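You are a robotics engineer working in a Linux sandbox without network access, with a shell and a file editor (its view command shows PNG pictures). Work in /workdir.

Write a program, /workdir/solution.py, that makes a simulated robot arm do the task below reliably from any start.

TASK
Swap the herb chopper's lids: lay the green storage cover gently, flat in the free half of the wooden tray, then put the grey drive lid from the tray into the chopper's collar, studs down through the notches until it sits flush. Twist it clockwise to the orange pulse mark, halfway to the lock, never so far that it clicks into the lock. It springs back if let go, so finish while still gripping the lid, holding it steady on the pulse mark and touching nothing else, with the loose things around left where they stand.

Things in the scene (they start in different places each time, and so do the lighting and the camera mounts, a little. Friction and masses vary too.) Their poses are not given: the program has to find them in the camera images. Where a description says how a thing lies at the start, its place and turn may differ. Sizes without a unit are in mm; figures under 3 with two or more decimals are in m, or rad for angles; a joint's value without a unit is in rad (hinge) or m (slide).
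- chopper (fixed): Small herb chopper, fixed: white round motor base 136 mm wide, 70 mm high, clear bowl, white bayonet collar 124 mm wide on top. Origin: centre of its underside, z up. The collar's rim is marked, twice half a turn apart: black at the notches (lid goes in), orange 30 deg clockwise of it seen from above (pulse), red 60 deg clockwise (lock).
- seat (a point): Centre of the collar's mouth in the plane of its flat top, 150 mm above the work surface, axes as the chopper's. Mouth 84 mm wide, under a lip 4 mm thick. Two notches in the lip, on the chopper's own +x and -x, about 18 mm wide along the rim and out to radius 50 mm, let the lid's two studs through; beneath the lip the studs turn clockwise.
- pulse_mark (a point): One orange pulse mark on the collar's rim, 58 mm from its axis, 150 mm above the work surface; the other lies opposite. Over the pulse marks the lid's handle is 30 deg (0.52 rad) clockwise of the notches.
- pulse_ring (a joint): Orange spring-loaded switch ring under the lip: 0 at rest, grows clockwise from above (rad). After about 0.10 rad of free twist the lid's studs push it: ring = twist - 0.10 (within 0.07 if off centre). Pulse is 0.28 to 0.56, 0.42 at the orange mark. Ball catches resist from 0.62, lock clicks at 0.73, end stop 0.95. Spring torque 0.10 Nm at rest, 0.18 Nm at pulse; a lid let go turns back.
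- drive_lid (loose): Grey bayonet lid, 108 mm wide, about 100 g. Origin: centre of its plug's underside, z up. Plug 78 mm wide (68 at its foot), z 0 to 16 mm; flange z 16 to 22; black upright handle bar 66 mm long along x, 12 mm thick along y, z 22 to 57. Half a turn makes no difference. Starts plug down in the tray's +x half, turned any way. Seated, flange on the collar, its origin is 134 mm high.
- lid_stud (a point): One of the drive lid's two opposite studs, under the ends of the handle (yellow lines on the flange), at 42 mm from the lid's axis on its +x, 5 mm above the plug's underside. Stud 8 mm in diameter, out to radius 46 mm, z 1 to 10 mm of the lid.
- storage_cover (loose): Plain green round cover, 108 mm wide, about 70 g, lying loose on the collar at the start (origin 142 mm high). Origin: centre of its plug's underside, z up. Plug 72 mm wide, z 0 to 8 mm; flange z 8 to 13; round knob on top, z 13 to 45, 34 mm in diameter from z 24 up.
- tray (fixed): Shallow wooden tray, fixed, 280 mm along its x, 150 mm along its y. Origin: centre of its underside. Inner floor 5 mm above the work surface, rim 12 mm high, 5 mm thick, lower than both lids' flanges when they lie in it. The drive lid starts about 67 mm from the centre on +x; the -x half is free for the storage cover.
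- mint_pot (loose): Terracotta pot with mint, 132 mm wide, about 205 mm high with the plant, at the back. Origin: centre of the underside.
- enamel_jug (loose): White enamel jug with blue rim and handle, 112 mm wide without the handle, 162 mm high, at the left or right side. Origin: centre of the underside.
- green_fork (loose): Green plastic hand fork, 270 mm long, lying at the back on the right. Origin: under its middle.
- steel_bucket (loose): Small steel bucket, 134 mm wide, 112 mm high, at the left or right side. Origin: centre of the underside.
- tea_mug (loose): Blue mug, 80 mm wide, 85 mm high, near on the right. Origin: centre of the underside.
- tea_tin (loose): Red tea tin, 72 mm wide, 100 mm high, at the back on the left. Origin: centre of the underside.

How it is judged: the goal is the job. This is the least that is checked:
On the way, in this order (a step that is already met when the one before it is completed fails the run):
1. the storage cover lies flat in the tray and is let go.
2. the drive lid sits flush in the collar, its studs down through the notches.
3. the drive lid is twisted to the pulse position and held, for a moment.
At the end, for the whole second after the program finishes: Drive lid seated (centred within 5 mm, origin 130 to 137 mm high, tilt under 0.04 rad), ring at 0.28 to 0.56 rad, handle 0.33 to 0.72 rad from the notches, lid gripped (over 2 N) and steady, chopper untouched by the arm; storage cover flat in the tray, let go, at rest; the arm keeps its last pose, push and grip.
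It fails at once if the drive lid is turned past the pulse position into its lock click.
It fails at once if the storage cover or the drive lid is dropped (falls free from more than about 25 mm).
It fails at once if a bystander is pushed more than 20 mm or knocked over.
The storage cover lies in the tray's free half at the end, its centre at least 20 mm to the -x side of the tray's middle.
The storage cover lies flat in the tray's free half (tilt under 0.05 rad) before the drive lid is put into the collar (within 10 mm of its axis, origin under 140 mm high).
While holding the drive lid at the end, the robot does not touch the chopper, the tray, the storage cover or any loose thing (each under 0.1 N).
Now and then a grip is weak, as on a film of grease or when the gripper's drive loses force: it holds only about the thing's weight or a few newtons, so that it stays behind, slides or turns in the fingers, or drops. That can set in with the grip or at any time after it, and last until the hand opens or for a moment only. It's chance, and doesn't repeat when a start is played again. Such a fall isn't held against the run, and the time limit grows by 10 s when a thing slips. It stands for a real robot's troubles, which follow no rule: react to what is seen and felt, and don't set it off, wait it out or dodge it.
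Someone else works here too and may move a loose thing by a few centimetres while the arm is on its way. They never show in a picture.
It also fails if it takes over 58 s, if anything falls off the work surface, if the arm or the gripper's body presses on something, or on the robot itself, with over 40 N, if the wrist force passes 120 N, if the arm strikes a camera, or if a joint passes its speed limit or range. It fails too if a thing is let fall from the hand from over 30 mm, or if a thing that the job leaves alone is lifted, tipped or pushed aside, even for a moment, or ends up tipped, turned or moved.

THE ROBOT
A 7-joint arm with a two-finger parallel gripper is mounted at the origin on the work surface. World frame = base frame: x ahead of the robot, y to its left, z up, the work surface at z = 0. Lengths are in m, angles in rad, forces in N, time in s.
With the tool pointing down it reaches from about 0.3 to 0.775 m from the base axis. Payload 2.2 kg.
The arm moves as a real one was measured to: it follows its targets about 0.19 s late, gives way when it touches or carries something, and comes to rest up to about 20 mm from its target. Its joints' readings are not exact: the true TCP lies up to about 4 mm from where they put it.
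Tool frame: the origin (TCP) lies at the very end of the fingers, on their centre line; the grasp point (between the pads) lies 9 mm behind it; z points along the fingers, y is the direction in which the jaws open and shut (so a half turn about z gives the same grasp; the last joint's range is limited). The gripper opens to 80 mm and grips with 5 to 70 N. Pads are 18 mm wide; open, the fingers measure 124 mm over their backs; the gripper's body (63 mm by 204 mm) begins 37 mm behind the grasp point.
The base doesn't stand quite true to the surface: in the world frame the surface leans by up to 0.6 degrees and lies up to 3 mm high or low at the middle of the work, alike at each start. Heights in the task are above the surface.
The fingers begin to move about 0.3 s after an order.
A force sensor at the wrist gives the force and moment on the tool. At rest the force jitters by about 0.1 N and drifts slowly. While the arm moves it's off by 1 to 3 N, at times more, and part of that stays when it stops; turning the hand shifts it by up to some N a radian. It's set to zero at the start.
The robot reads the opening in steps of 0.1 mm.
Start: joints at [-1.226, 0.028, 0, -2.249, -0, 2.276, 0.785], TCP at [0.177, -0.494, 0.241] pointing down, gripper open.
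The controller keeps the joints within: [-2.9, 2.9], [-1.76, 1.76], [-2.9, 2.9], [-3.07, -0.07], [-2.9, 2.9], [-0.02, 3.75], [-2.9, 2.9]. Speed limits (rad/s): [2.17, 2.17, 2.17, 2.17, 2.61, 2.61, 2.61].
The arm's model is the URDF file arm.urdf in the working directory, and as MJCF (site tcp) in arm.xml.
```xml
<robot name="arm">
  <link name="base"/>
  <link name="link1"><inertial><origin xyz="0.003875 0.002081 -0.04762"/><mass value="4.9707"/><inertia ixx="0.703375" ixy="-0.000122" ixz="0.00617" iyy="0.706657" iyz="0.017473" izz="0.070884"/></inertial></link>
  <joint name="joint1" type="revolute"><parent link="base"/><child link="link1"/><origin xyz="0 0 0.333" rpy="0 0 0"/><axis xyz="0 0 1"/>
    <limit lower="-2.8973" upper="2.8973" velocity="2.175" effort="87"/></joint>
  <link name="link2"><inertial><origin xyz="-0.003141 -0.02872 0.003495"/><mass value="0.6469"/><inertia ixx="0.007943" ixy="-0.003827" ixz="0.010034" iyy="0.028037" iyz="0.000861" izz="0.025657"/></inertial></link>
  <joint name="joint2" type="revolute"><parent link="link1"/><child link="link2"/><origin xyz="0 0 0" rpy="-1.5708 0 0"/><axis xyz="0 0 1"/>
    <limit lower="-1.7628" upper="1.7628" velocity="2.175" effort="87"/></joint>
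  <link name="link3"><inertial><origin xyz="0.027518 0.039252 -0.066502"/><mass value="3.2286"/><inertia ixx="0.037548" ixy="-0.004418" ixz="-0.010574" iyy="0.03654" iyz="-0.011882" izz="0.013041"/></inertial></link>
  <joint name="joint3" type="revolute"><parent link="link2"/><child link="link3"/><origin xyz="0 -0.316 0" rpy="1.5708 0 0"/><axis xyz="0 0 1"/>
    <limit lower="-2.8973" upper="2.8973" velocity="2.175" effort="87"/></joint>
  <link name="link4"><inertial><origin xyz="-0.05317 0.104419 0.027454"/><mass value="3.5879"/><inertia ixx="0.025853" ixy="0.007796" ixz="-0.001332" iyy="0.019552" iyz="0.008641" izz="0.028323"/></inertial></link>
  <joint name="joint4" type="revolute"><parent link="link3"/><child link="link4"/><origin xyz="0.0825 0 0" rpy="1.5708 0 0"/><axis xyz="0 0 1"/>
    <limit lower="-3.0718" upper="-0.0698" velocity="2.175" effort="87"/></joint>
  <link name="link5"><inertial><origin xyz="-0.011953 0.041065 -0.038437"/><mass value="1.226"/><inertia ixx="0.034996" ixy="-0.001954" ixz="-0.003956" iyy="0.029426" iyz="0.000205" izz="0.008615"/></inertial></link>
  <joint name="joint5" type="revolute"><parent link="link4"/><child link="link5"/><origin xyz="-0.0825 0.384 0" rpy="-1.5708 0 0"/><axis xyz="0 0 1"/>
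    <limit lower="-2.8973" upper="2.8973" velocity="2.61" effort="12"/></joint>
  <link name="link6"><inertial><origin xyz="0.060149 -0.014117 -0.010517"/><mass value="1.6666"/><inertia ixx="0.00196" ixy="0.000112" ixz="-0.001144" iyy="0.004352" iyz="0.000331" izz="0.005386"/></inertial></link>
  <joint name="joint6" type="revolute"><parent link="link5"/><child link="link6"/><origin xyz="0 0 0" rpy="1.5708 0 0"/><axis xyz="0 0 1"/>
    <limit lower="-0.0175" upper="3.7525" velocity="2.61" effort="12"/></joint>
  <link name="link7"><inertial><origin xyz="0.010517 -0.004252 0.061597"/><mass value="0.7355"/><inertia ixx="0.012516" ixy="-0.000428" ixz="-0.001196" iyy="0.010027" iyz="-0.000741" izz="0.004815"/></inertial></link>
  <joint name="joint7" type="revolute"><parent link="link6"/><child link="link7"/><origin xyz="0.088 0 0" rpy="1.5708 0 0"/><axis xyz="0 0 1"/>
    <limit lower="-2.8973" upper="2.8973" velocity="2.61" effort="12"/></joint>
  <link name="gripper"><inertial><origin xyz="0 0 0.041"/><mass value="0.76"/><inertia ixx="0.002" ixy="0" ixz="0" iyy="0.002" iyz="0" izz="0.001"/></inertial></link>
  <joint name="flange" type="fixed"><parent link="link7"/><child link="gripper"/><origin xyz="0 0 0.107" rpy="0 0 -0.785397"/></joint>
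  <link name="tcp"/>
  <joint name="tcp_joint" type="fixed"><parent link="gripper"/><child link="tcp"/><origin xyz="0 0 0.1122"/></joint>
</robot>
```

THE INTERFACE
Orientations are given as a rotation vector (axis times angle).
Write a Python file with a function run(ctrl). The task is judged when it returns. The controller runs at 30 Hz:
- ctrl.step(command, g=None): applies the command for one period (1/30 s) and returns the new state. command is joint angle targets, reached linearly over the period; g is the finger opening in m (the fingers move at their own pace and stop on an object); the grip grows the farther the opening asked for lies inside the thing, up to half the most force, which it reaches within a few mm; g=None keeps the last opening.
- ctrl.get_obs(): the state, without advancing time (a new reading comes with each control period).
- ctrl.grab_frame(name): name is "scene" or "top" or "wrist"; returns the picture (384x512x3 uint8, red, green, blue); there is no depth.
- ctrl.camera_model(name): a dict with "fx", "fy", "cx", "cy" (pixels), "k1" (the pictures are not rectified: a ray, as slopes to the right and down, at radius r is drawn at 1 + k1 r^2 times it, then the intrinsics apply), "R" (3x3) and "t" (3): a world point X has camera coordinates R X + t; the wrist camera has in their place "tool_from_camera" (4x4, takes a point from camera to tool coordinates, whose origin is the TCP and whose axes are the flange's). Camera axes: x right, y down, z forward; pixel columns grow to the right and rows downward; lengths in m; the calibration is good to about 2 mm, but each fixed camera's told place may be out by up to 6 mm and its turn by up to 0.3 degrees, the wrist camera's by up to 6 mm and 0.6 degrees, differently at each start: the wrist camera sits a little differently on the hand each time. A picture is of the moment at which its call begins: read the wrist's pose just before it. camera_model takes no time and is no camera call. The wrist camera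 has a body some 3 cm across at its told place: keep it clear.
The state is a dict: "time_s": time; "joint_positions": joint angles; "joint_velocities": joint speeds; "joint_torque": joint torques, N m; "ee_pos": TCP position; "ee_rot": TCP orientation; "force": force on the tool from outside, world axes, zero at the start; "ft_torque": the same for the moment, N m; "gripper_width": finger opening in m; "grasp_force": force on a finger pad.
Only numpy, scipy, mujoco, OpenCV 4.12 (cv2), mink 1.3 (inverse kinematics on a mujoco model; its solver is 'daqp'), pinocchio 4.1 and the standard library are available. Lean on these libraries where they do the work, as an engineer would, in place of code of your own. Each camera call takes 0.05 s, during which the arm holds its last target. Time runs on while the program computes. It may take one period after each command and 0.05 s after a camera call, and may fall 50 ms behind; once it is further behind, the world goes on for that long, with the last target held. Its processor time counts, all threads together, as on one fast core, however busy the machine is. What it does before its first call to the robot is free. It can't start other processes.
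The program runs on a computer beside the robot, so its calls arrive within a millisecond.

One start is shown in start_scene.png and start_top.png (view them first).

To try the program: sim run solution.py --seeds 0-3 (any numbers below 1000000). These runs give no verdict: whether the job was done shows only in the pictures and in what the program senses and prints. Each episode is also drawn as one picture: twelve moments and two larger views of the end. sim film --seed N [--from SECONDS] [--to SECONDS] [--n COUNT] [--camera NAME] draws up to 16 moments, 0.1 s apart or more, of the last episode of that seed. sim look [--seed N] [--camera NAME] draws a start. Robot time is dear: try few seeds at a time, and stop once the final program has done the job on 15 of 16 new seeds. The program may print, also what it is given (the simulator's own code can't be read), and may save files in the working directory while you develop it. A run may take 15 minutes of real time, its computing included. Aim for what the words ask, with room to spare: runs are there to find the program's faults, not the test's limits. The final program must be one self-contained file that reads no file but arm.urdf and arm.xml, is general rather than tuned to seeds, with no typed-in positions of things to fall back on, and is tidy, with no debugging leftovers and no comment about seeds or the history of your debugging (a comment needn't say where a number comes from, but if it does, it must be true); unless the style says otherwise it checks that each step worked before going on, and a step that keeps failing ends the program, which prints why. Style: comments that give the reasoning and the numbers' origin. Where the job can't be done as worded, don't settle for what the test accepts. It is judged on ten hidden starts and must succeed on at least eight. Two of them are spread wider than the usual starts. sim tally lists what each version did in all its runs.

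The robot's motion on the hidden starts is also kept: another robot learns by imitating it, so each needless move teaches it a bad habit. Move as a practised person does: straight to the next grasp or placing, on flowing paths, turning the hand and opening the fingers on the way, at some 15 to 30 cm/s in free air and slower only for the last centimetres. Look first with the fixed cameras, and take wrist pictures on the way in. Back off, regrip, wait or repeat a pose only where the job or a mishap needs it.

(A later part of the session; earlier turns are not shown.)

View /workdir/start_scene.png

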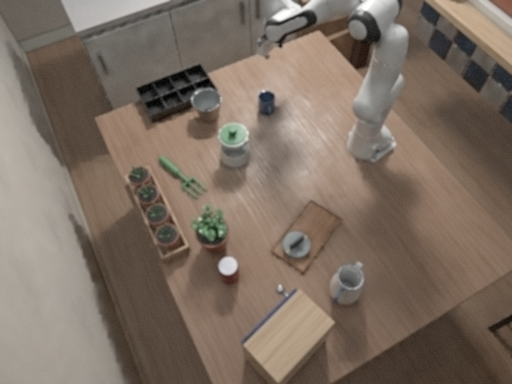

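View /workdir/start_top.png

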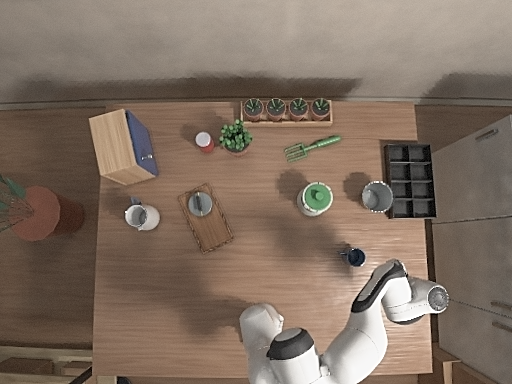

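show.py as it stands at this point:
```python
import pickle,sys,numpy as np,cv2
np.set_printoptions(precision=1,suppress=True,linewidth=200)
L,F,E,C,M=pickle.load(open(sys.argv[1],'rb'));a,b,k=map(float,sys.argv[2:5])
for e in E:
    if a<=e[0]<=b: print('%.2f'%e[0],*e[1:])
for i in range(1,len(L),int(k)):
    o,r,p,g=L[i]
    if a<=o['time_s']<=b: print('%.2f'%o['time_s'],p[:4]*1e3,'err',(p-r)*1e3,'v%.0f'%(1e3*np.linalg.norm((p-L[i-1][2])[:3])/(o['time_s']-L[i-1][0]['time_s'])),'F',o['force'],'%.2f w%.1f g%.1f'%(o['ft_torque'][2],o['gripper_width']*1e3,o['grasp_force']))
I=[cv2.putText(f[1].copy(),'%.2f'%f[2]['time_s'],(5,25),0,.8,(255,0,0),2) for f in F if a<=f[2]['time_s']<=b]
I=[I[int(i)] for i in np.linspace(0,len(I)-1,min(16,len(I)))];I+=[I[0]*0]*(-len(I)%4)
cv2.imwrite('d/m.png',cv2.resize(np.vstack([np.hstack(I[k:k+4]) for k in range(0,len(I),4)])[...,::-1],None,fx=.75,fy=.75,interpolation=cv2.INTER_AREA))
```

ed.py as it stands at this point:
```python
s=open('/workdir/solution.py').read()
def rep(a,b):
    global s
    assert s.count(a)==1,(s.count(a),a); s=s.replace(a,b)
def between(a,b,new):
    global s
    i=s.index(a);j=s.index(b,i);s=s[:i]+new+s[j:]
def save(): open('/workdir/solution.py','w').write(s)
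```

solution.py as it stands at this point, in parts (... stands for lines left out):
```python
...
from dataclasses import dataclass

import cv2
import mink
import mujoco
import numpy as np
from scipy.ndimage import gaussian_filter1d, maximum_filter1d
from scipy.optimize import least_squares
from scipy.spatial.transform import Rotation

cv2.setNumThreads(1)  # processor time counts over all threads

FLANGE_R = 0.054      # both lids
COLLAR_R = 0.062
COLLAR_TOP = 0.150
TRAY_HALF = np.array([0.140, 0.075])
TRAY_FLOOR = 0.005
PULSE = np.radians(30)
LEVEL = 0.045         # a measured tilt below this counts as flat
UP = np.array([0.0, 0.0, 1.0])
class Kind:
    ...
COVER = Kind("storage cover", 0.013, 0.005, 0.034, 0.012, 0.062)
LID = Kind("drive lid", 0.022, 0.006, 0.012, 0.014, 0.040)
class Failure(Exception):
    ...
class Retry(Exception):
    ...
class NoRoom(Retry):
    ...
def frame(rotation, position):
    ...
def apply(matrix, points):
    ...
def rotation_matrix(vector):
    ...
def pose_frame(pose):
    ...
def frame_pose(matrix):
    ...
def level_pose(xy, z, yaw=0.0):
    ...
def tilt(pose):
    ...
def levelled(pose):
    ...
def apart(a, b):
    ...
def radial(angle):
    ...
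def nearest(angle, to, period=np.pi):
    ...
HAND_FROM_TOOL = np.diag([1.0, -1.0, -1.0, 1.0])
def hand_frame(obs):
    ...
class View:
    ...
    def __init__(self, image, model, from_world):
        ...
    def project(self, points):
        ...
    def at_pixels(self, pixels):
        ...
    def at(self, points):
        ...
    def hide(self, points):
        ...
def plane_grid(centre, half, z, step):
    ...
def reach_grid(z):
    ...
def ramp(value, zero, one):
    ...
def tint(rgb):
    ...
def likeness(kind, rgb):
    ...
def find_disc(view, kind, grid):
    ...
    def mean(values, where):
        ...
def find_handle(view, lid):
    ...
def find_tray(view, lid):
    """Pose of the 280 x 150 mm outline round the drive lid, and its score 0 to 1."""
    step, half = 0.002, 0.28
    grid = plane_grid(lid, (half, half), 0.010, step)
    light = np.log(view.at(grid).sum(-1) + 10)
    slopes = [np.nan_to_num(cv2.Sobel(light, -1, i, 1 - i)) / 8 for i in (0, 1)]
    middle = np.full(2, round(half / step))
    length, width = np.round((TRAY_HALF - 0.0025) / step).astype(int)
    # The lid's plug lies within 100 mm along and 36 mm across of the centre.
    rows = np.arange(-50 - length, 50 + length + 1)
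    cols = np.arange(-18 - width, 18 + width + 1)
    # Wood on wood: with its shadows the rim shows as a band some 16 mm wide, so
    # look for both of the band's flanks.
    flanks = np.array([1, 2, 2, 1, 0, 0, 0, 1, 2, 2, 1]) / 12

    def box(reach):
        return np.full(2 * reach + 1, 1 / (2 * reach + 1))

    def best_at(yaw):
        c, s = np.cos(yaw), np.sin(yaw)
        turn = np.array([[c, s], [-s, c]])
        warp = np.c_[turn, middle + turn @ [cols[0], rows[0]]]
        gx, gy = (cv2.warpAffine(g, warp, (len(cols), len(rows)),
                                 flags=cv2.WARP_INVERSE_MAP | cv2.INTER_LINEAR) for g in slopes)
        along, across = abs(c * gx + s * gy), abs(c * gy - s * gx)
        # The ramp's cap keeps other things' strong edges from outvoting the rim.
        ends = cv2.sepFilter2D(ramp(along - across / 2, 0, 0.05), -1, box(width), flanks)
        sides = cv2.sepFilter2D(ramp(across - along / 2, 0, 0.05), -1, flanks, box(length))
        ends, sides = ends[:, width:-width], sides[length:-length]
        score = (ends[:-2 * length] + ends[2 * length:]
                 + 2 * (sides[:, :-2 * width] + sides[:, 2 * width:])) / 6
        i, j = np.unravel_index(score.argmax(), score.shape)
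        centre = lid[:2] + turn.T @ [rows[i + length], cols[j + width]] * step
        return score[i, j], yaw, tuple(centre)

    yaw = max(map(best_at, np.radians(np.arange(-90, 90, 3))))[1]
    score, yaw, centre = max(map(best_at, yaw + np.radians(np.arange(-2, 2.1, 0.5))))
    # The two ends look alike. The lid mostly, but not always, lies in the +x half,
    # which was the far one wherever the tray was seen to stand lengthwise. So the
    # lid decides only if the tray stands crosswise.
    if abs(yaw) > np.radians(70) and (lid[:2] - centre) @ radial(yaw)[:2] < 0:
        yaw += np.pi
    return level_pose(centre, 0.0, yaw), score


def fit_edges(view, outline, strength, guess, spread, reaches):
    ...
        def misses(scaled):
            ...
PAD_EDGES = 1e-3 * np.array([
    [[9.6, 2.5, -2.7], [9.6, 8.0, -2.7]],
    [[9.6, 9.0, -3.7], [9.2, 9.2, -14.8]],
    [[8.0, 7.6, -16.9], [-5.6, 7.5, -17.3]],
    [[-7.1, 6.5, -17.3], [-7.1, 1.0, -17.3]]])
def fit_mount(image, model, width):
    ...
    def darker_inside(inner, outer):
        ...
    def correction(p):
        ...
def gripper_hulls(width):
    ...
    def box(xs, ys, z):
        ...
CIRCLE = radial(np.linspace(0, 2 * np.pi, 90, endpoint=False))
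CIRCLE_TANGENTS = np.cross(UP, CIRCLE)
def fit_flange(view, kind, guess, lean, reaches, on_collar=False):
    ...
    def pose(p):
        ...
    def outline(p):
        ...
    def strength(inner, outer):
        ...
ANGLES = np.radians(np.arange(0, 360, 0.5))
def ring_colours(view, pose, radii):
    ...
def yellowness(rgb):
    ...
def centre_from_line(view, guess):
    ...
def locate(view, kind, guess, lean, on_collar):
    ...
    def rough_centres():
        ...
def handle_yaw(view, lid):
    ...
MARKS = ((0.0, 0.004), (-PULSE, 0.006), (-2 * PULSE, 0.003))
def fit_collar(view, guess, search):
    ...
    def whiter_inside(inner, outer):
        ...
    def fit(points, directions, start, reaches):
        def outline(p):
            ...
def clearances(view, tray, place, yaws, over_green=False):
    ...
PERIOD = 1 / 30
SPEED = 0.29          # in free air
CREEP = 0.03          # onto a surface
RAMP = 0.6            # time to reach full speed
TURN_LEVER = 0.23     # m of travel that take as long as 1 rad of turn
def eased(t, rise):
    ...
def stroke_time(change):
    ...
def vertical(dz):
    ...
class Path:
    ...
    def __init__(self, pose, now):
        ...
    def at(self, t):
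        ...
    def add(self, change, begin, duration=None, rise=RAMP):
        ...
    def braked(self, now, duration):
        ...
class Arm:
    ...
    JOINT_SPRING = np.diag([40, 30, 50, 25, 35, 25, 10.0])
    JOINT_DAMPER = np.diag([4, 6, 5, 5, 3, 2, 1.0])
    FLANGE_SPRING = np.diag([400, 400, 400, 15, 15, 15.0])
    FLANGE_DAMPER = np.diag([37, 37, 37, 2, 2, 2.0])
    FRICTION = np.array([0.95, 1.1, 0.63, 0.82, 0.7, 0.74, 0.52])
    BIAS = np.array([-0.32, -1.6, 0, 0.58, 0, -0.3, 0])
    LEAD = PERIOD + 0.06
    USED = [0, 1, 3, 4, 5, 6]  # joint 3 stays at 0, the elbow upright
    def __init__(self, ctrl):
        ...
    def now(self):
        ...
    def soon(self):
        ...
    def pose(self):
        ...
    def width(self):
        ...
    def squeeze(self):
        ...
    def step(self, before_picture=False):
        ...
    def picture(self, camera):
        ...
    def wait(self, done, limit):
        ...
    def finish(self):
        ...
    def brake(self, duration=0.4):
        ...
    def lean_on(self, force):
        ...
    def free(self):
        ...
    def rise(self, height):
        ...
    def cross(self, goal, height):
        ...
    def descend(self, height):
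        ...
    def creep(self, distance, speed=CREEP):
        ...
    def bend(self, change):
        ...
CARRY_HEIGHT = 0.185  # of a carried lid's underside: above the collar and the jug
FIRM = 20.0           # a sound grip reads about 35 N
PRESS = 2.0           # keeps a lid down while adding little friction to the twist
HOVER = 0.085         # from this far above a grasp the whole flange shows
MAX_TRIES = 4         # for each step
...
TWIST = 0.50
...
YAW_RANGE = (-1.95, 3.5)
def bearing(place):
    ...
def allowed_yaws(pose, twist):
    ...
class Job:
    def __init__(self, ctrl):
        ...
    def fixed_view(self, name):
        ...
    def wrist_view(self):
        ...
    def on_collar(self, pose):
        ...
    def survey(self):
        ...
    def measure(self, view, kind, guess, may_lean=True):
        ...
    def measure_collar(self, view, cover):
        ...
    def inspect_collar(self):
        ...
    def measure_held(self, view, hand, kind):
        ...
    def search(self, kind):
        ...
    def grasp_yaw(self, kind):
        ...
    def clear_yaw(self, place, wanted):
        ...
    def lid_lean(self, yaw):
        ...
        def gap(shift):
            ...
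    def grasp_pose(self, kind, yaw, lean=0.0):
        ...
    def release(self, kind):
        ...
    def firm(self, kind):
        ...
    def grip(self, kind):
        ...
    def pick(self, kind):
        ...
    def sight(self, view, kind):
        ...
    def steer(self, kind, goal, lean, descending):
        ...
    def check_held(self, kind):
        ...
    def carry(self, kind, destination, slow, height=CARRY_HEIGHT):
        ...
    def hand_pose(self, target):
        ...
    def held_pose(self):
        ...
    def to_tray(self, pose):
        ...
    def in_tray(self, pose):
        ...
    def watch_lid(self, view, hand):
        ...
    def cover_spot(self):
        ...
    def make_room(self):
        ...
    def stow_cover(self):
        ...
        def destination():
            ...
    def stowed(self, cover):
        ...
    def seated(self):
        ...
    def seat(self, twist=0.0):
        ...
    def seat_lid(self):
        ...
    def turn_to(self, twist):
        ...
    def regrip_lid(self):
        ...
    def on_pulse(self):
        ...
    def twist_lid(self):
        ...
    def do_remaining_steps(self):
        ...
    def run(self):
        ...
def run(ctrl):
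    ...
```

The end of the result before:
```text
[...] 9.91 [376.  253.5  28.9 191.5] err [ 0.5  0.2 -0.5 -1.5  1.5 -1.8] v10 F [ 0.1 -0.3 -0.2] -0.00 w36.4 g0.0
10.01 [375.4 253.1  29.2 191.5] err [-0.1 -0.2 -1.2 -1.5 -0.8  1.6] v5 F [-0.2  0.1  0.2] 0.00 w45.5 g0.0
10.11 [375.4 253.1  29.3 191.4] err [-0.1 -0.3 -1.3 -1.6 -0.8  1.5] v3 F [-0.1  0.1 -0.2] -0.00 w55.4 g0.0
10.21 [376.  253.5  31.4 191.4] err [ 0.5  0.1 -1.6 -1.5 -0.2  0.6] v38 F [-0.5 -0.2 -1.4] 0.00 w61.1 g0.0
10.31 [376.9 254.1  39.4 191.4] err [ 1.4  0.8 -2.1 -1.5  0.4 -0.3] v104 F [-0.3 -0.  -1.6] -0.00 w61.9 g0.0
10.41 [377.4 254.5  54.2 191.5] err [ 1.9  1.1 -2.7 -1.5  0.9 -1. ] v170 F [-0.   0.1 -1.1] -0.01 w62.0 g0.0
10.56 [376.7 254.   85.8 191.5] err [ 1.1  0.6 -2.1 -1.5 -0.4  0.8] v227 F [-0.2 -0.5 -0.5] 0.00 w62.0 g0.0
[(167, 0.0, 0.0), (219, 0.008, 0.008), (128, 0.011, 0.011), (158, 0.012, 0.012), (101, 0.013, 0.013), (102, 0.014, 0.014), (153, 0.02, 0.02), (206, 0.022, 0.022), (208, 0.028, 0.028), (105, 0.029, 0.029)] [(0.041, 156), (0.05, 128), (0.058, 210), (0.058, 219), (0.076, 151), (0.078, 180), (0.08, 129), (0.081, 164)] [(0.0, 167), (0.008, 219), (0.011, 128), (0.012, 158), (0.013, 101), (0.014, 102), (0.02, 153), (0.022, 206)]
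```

```bash
cd /workdir; python show.py d/r_218918647.pkl 11.5 13.5 3 | cut -c1-140;python show.py d/r_218918647.pkl 13.5 17 30 | cut -c1-140
```

```text
11.68 meas drive lid [497.9 298.5  25.7 148.4   8.5 -18.7]
12.41 *grip [ 0.5  0.1 13.9] 13.3 32.1 in tray [60.9  9.1]
12.41 *pickF 5.8
12.99 held [-0.5  0.1 -9.5  0.   0.  -0. ] None
13.38 held [-0.4  0.1 -9.3  0.   0.  -0. ] None
11.56 [500.9 296.8  77.2 138.9] err [ 0.7 -0.7  0.9 -0.5 -0.2  6.8] v179 F [ 0.6  0.1 -1.1] 0.01 w40.0 g0.0
11.71 [501.2 297.   56.7 144.4] err [ 1.5 -1.1 -0.5  0.1 -0.   3.8] v124 F [ 0.4 -1.3 -0.5] 0.01 w40.0 g0.0
11.81 [500.  297.4  47.2 148.6] err [ 0.9 -1.  -1.2  0.5 -0.4  2.5] v84 F [-0.3  0.4 -0.7] 0.01 w40.0 g0.0
11.91 [498.8 298.   41.4 149.2] err [ 0.2 -0.5 -1.1  0.9 -0.6  1.8] v50 F [-0.  -0.3 -0.7] -0.00 w40.0 g0.0
12.01 [498.2 298.6  39.2 148.8] err [ 0.2  0.1 -0.6  0.5 -0.2  0.8] v9 F [-0.3  0.2 -0.3] -0.00 w40.0 g0.0
12.11 [498.1 298.7  39.1 149. ] err [ 0.2  0.2 -0.6  0.7 -0.2  0.9] v1 F [-0.2 -0.1 -0.2] 0.01 w38.9 g0.0
12.21 [498.1 298.7  39.1 149. ] err [ 0.2  0.2 -0.6  0.6 -0.2  0.8] v1 F [-0.2  0.2  0.2] 0.00 w30.7 g0.0
12.31 [498.1 298.7  39.1 149. ] err [ 0.2  0.1 -0.6  0.6 -0.2  0.9] v1 F [-0.1 -0.1  0.1] -0.00 w21.0 g0.0
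12.41 [498.4 298.6  39.6 148.8] err [ 0.5  0.1 -0.1  0.4 -0.   0.1] v14 F [-0.9 -1.8  5.4] 0.02 w13.3 g32.1
12.51 [499.1 298.6  40.8 148.4] err [ 1.2  0.1  1.1  0.   0.8 -1.9] v3 F [-0.   0.1  1.1] 0.00 w12.7 g31.8
12.61 [499.2 298.6  41.1 148.5] err [ 1.3  0.1  0.5  0.1  1.  -2.1] v5 F [-0.3 -0.2 -1.1] -0.00 w11.9 g24.9
12.71 [498.9 298.8  43.  149. ] err [ 0.9  0.3 -2.5  0.6  1.7 -0.9] v34 F [-0.8  0.7 -2.9] 0.00 w11.9 g23.8
12.81 [498.5 299.5  51.2 150.2] err [ 0.5  0.9 -5.8  1.8  2.5  0.3] v110 F [-0.4  1.  -2.6] -0.00 w11.9 g23.8
12.91 [498.5 300.2  68.3 150.9] err [ 0.6  1.6 -7.3  2.6  1.7  0.2] v203 F [-0.3  0.7 -2.5] -0.00 w11.9 g23.8
13.06 [498.8 300.1 109.8 150.2] err [ 0.8  1.6 -4.4  1.8 -0.4  1.2] v320 F [ 0.4 -0.3 -0.8] 0.01 w11.9 g23.8
13.16 [498.7 299.4 141.3 148.8] err [ 0.7  0.9 -1.4  0.4  1.4  0.1] v304 F [-0.1  0.5 -0.5] -0.01 w11.9 g23.8
13.26 [497.7 297.7 167.3 147.9] err [-0.5 -0.4 -0.3  0.   1.4  0.6] v238 F [1.1 1.1 0.4] 0.00 w11.9 g23.8
13.41 [495.9 290.7 196.4 137.9] err [-1.6 -0.5 -1.1  0.3 -0.8  2.4] v189 F [-1.   0.6 -0.4] 0.01 w11.9 g23.8
13.76 held [-0.4  0.1 -9.6  0.   0.  -0. ] None
14.18 held [-0.4  0.1 -9.4  0.   0.  -0. ] None
14.59 held [-0.5  0.5 -9.8  0.  -0.  -0. ] None
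14.97 held [-0.3  0.2 -9.6  0.  -0.  -0. ] None
16.27 *down [ 0.6 -0.8 -2.8 -2.  -1.1 -1.8] held [-0.3  0.2 -9.6  0.  -0.  -0. ]
16.36 held [-0.9  0.1 -7.7  0.  -0.  -0. ] None
13.51 [494.5 279.  208.8 119.9] err [-1.5  0.2 -0.9  1.2 -1.1  2.4] v167 F [-0.8  1.   0.1] 0.01 w11.9 g23.8
14.66 [ 457.3  -38.3  216.8 -371.7] err [-0.9  0.8  0.4 -5.7 -1.4 -0.1] v321 F [-0.1 -0.3 -2.3] -0.01 w11.9 g23.8
15.71 [ 446.8 -135.3  179.  -514.1] err [ 0.  -1.2 -1.  -3.4  0.   1.7] v24 F [-0.5  0.4 -1.3] 0.00 w11.9 g23.8
16.76 [ 447.7 -135.   163.4 -512.5] err [ 0.4 -0.1 -0.8 -1.7 -1.5 -3.1] v1 F [-0.5 -0.1  1.5] -0.01 w11.9 g23.8
```

```bash
cd /workdir; python -m pyflakes solution.py 2>/dev/null; grep -n '^def \|^class ' solution.py | awk '{print $2}' | cut -d'(' -f1 | sort | uniq -d; grep -n -i 'seed\|pickle\|debug' solution.py; md5sum solution.py; (sim run solution.py --seeds 5000-5007; sim run solution.py --seeds 5008-5015) | grep -v 'drawn\|printed' | sed 's/(forces.*limit)//'
python - <<'E'
import cv2,glob,numpy as np
T=[]
for s in range(5000,5016):
    im=cv2.imread(glob.glob('pics/film_*_%d.png'%s)[0])[675:]
    T.append(cv2.putText(np.hstack([cv2.resize(im[90:400,140:450],(230,230),interpolation=cv2.INTER_AREA),im[110:340,740:1090]]),str(s),(3,18),0,.6,(255,255,255),2))
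T+=[T[0]*0]*2
cv2.imwrite('d/m.png',np.vstack([np.hstack(T[k:k+3]) for k in range(0,18,3)]))
E
```

View /workdir/d/m.png

```text
solution.py:18:1: 'scipy.spatial.transform.Rotation' imported but unused
6c377bc367e3b4770a1ffb63fc1e06df  solution.py
seed 5000: ran (18.98 s, 0.22 s of it while the program computed)
  peaks : {'wrist_N': 6.46, 'joint_speed': 0.4}
    17.7 s: holding the drive lid on the pulse mark
seed 5001: ran (18.59 s, 0.23 s of it while the program computed)
  peaks : {'wrist_N': 8.37, 'joint_speed': 0.67}
    17.3 s: holding the drive lid on the pulse mark
seed 5002: ran (16.6 s, 0.23 s of it while the program computed)
  peaks : {'wrist_N': 9.72, 'joint_speed': 0.49}
    15.3 s: holding the drive lid on the pulse mark
seed 5003: ran (17.76 s, 0.23 s of it while the program computed)
  peaks : {'wrist_N': 6.44, 'joint_speed': 0.41}
    16.5 s: holding the drive lid on the pulse mark
seed 5004: ran (18.33 s, 0.2 s of it while the program computed)
  peaks : {'wrist_N': 8.58, 'joint_speed': 0.43}
    17.0 s: holding the drive lid on the pulse mark
seed 5005: ran (19.07 s, 0.22 s of it while the program computed)
  peaks : {'wrist_N': 6.25, 'joint_speed': 0.47}
    17.8 s: holding the drive lid on the pulse mark
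seed 5006: ran (17.78 s, 0.2 s of it while the program computed)
  peaks : {'wrist_N': 6.74, 'joint_speed': 0.39}
    16.5 s: holding the drive lid on the pulse mark
seed 5007: ran (16.15 s, 0.22 s of it while the program computed)
  peaks : {'wrist_N': 7.69, 'joint_speed': 0.41}
    14.8 s: holding the drive lid on the pulse mark
8 run
seed 5008: ran (16.72 s, 0.22 s of it while the program computed)
  peaks : {'wrist_N': 7.78, 'joint_speed': 0.78}
    15.4 s: holding the drive lid on the pulse mark
seed 5009: ran (18.77 s, 0.22 s of it while the program computed)
  peaks : {'wrist_N': 9.27, 'joint_speed': 0.61}
    17.5 s: holding the drive lid on the pulse mark
seed 5010: ran (18.84 s, 0.21 s of it while the program computed)
  peaks : {'wrist_N': 8.35, 'joint_speed': 0.54}
    17.5 s: holding the drive lid on the pulse mark
seed 5011: ran (15.92 s, 0.22 s of it while the program computed)
  peaks : {'wrist_N': 7.5, 'joint_speed': 0.44}
    14.6 s: holding the drive lid on the pulse mark
seed 5012: ran (15.86 s, 0.23 s of it while the program computed)
  peaks : {'wrist_N': 7.09, 'joint_speed': 0.47}
    14.6 s: holding the drive lid on the pulse mark
seed 5013: ran (15.9 s, 0.2 s of it while the program computed)
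  peaks : {'wrist_N': 7.54, 'joint_speed': 0.48}
    14.6 s: holding the drive lid on the pulse mark
seed 5014: ran (16.92 s, 0.2 s of it while the program computed)
  peaks : {'wrist_N': 7.41, 'joint_speed': 0.38}
    15.6 s: holding the drive lid on the pulse mark
seed 5015: ran (19.0 s, 0.22 s of it while the program computed)
  peaks : {'wrist_N': 8.12, 'joint_speed': 0.54}
    17.7 s: holding the drive lid on the pulse mark
8 run
```

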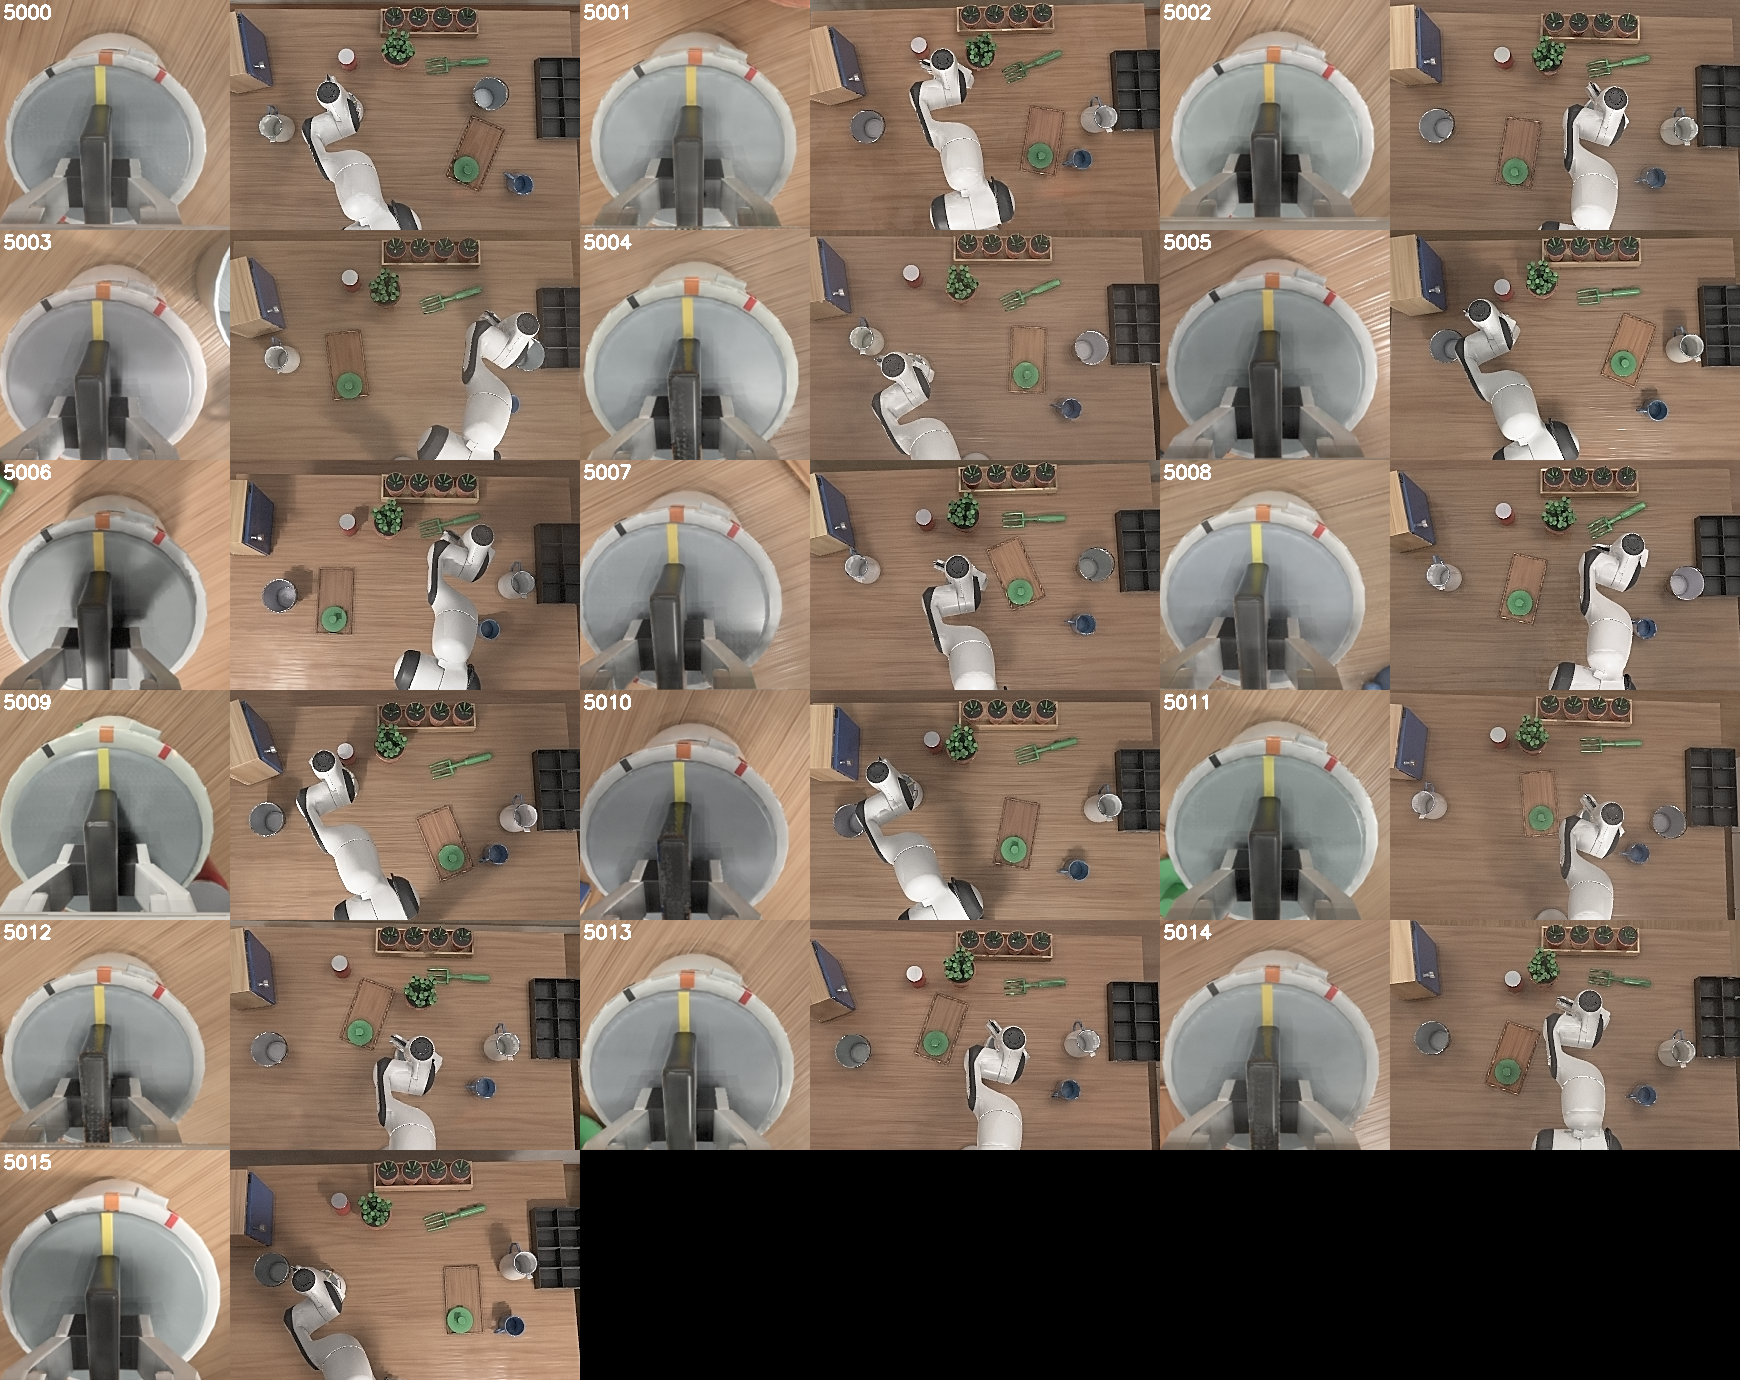

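```bash
cd /workdir; python - <<'E'
from ed import *
rep("from scipy.spatial.transform import Rotation\n","")
between("    # The two ends look alike.","    if abs(yaw) > np.radians(70)","""    # The two ends look alike. The lid, told to start in the +x half, was seen in
    # the far half in over nine starts out of ten, so +x is taken to point away
    # from the robot. The lid's side decides only if the tray stands crosswise.
""")
save()
E
python -m pyflakes solution.py; awk 'length>100' solution.py; sim run solution.py --seeds 151; sed -n 1,62p solution.py; sim tally | tail -8; mkdir -p dev; mv t[0-9]*.py id?.py probe?.py inj*.py pr.py cs.py tri.py v0.py ed.py dev.py devtail.py show.py *.sh d dev/; cp $(ls -t pics/film_*_151.png | head -1) dev/last.png
```

View /workdir/dev/last.png

```text
seed 151: ran (22.54 s, 0.21 s of it while the program computed)
  peaks (forces smoothed over 0.04 s; joint_speed as a share of its limit): {'wrist_N': 6.8, 'joint_speed': 0.46}
  printed:
    21.2 s: holding the drive lid on the pulse mark
seed 151 drawn, picture: /workdir/pics/film_69_151.png
1 run
"""Swap the herb chopper's lids and hold the drive lid on the pulse mark.

The fixed cameras give rough places. The wrist camera, calibrated on the
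gripper's own pads, refines them on the way in. Paths are sums of overlapping
smooth strokes, so they flow and can be bent to a new goal at any time.
Each step is checked by sight or feel, and is tried again if it failed.

Units: m, rad, N, s. Sizes of things come from the task description.
"""
from dataclasses import dataclass

import cv2
import mink
import mujoco
import numpy as np
from scipy.ndimage import gaussian_filter1d, maximum_filter1d
from scipy.optimize import least_squares

cv2.setNumThreads(1)  # processor time counts over all threads

FLANGE_R = 0.054      # both lids
COLLAR_R = 0.062
COLLAR_TOP = 0.150
TRAY_HALF = np.array([0.140, 0.075])
TRAY_FLOOR = 0.005
PULSE = np.radians(30)
LEVEL = 0.045         # a measured tilt below this counts as flat
UP = np.array([0.0, 0.0, 1.0])


@dataclass(frozen=True)
class Kind:
    """One of the two lids. Its place is the centre of its flange's top."""
    name: str
    top: float        # flange's top above the plug's underside
    flange: float     # flange's thickness
    grip: float       # width of the knob or handle
    hold: float       # fingertips above the flange's top when gripping
    opening: float    # leaves 14 mm on either side of the knob or handle


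# The 18 mm pads lie wholly on the knob's round part (11 to 32 mm above the
# flange), and high on the handle (0 to 35 mm), where the gripper's body is as
# far as can be above the things round the tray.
COVER = Kind("storage cover", 0.013, 0.005, 0.034, 0.012, 0.062)
LID = Kind("drive lid", 0.022, 0.006, 0.012, 0.014, 0.040)


class Failure(Exception):
    """The job cannot go on."""


class Retry(Exception):
    """A step did not work; the hand is free and the step can be tried again."""


class NoRoom(Retry):
    """The cover no longer fits beside the drive lid."""


# ------------------------------------------------------------------ geometry

version 17, dev.py: 1 runs, on seeds 26; peak wrist force 6 N, highest fall 24 mm, largest shift of a thing to be left alone 0 mm
version 18, dev.py: 2 runs, on seeds 26,100; peak wrist force 9 N, highest fall 0 mm, largest shift of a thing to be left alone 0 mm
version 19, dev.py: 1 runs, on seeds 27; peak wrist force 19 N, highest fall 0 mm, largest shift of a thing to be left alone 0 mm
version 20, dev.py: 1 runs, on seeds 27; peak wrist force 7 N, highest fall 0 mm, largest shift of a thing to be left alone 0 mm
version 21, dev.py: 3 runs, on seeds 158,167,219; peak wrist force 10 N, highest fall 0 mm, largest shift of a thing to be left alone 7 mm
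version 22, dev.py: 1 runs, on seeds 167; peak wrist force 7 N, highest fall 0 mm, largest shift of a thing to be left alone 0 mm
version 23, solution.py: 16 runs, on seeds 5000-5015; peak wrist force 10 N, highest fall 0 mm, largest shift of a thing to be left alone 0 mm
version 24, solution.py as it stands: 1 runs, on seeds 151; peak wrist force 7 N, highest fall 0 mm, largest shift of a thing to be left alone 0 mm
```

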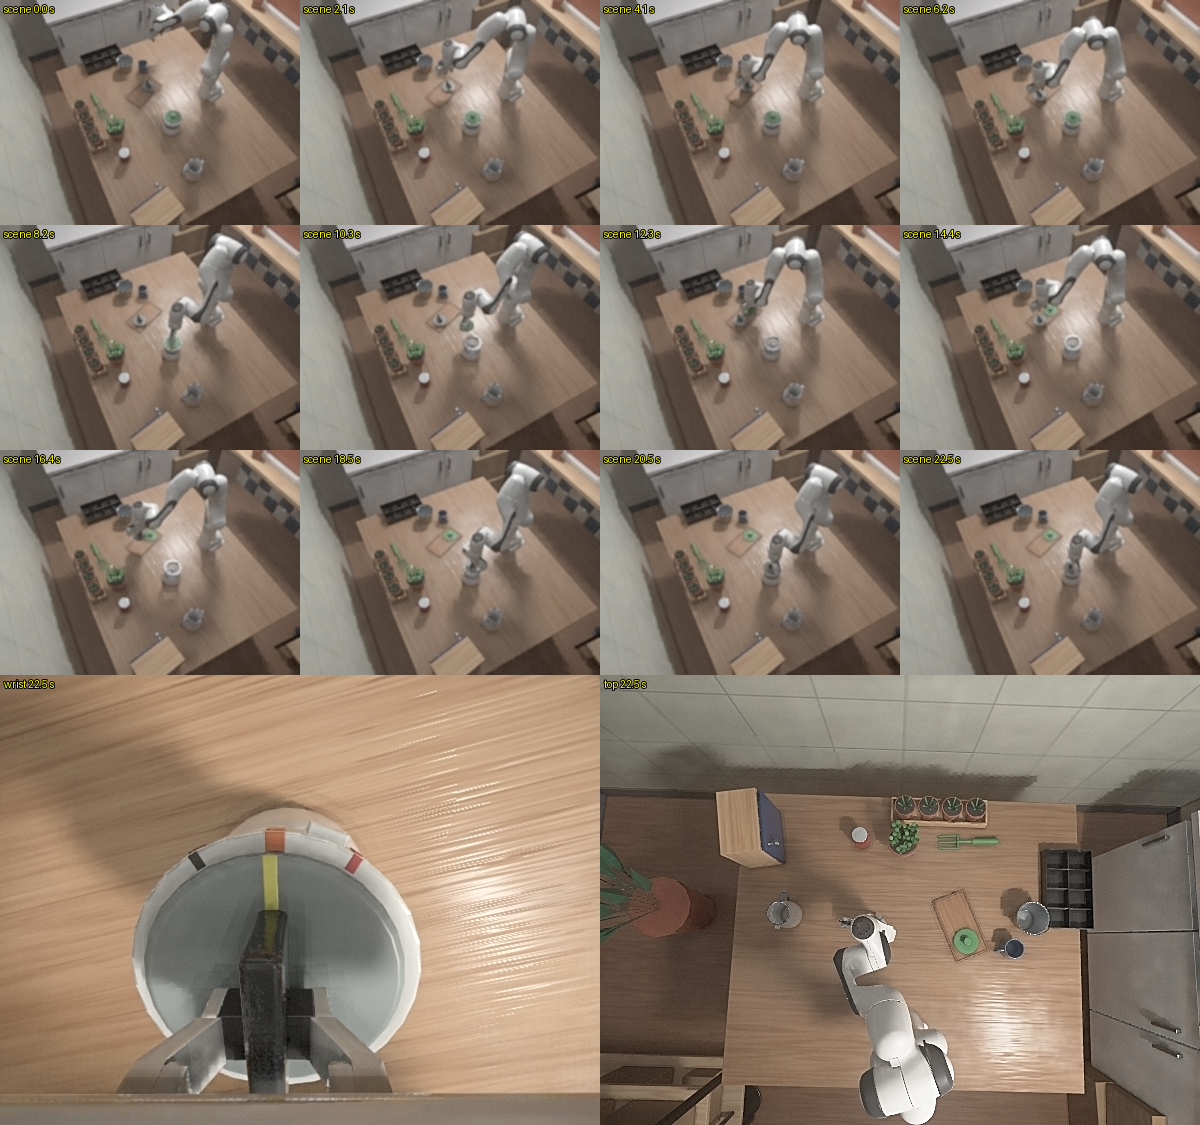

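```bash
cd /workdir; sim tally | cut -c1-190
```

```text
versions 1-12: 30 runs
version 13, dev.py: 8 runs, on seeds 100-101,103,109,113,126,151,165; peak wrist force 2 N, highest fall 0 mm, largest shift of a thing to be left alone 0 mm
version 14, dev.py: 3 runs, on seeds 100,113,213; peak wrist force 10 N, highest fall 0 mm, largest shift of a thing to be left alone 0 mm
version 15, dev.py: 1 runs, on seeds 24; peak wrist force 10 N, highest fall 19 mm, largest shift of a thing to be left alone 0 mm
version 16, dev.py: 1 runs, on seeds 25; peak wrist force 8 N, highest fall 4 mm, largest shift of a thing to be left alone 0 mm
version 17, dev.py: 1 runs, on seeds 26; peak wrist force 6 N, highest fall 24 mm, largest shift of a thing to be left alone 0 mm
version 18, dev.py: 2 runs, on seeds 26,100; peak wrist force 9 N, highest fall 0 mm, largest shift of a thing to be left alone 0 mm
version 19, dev.py: 1 runs, on seeds 27; peak wrist force 19 N, highest fall 0 mm, largest shift of a thing to be left alone 0 mm
version 20, dev.py: 1 runs, on seeds 27; peak wrist force 7 N, highest fall 0 mm, largest shift of a thing to be left alone 0 mm
version 21, dev.py: 3 runs, on seeds 158,167,219; peak wrist force 10 N, highest fall 0 mm, largest shift of a thing to be left alone 7 mm
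version 22, dev.py: 1 runs, on seeds 167; peak wrist force 7 N, highest fall 0 mm, largest shift of a thing to be left alone 0 mm
version 23, solution.py: 16 runs, on seeds 5000-5015; peak wrist force 10 N, highest fall 0 mm, largest shift of a thing to be left alone 0 mm
version 24, solution.py as it stands: 1 runs, on seeds 151; peak wrist force 7 N, highest fall 0 mm, largest shift of a thing to be left alone 0 mm
```

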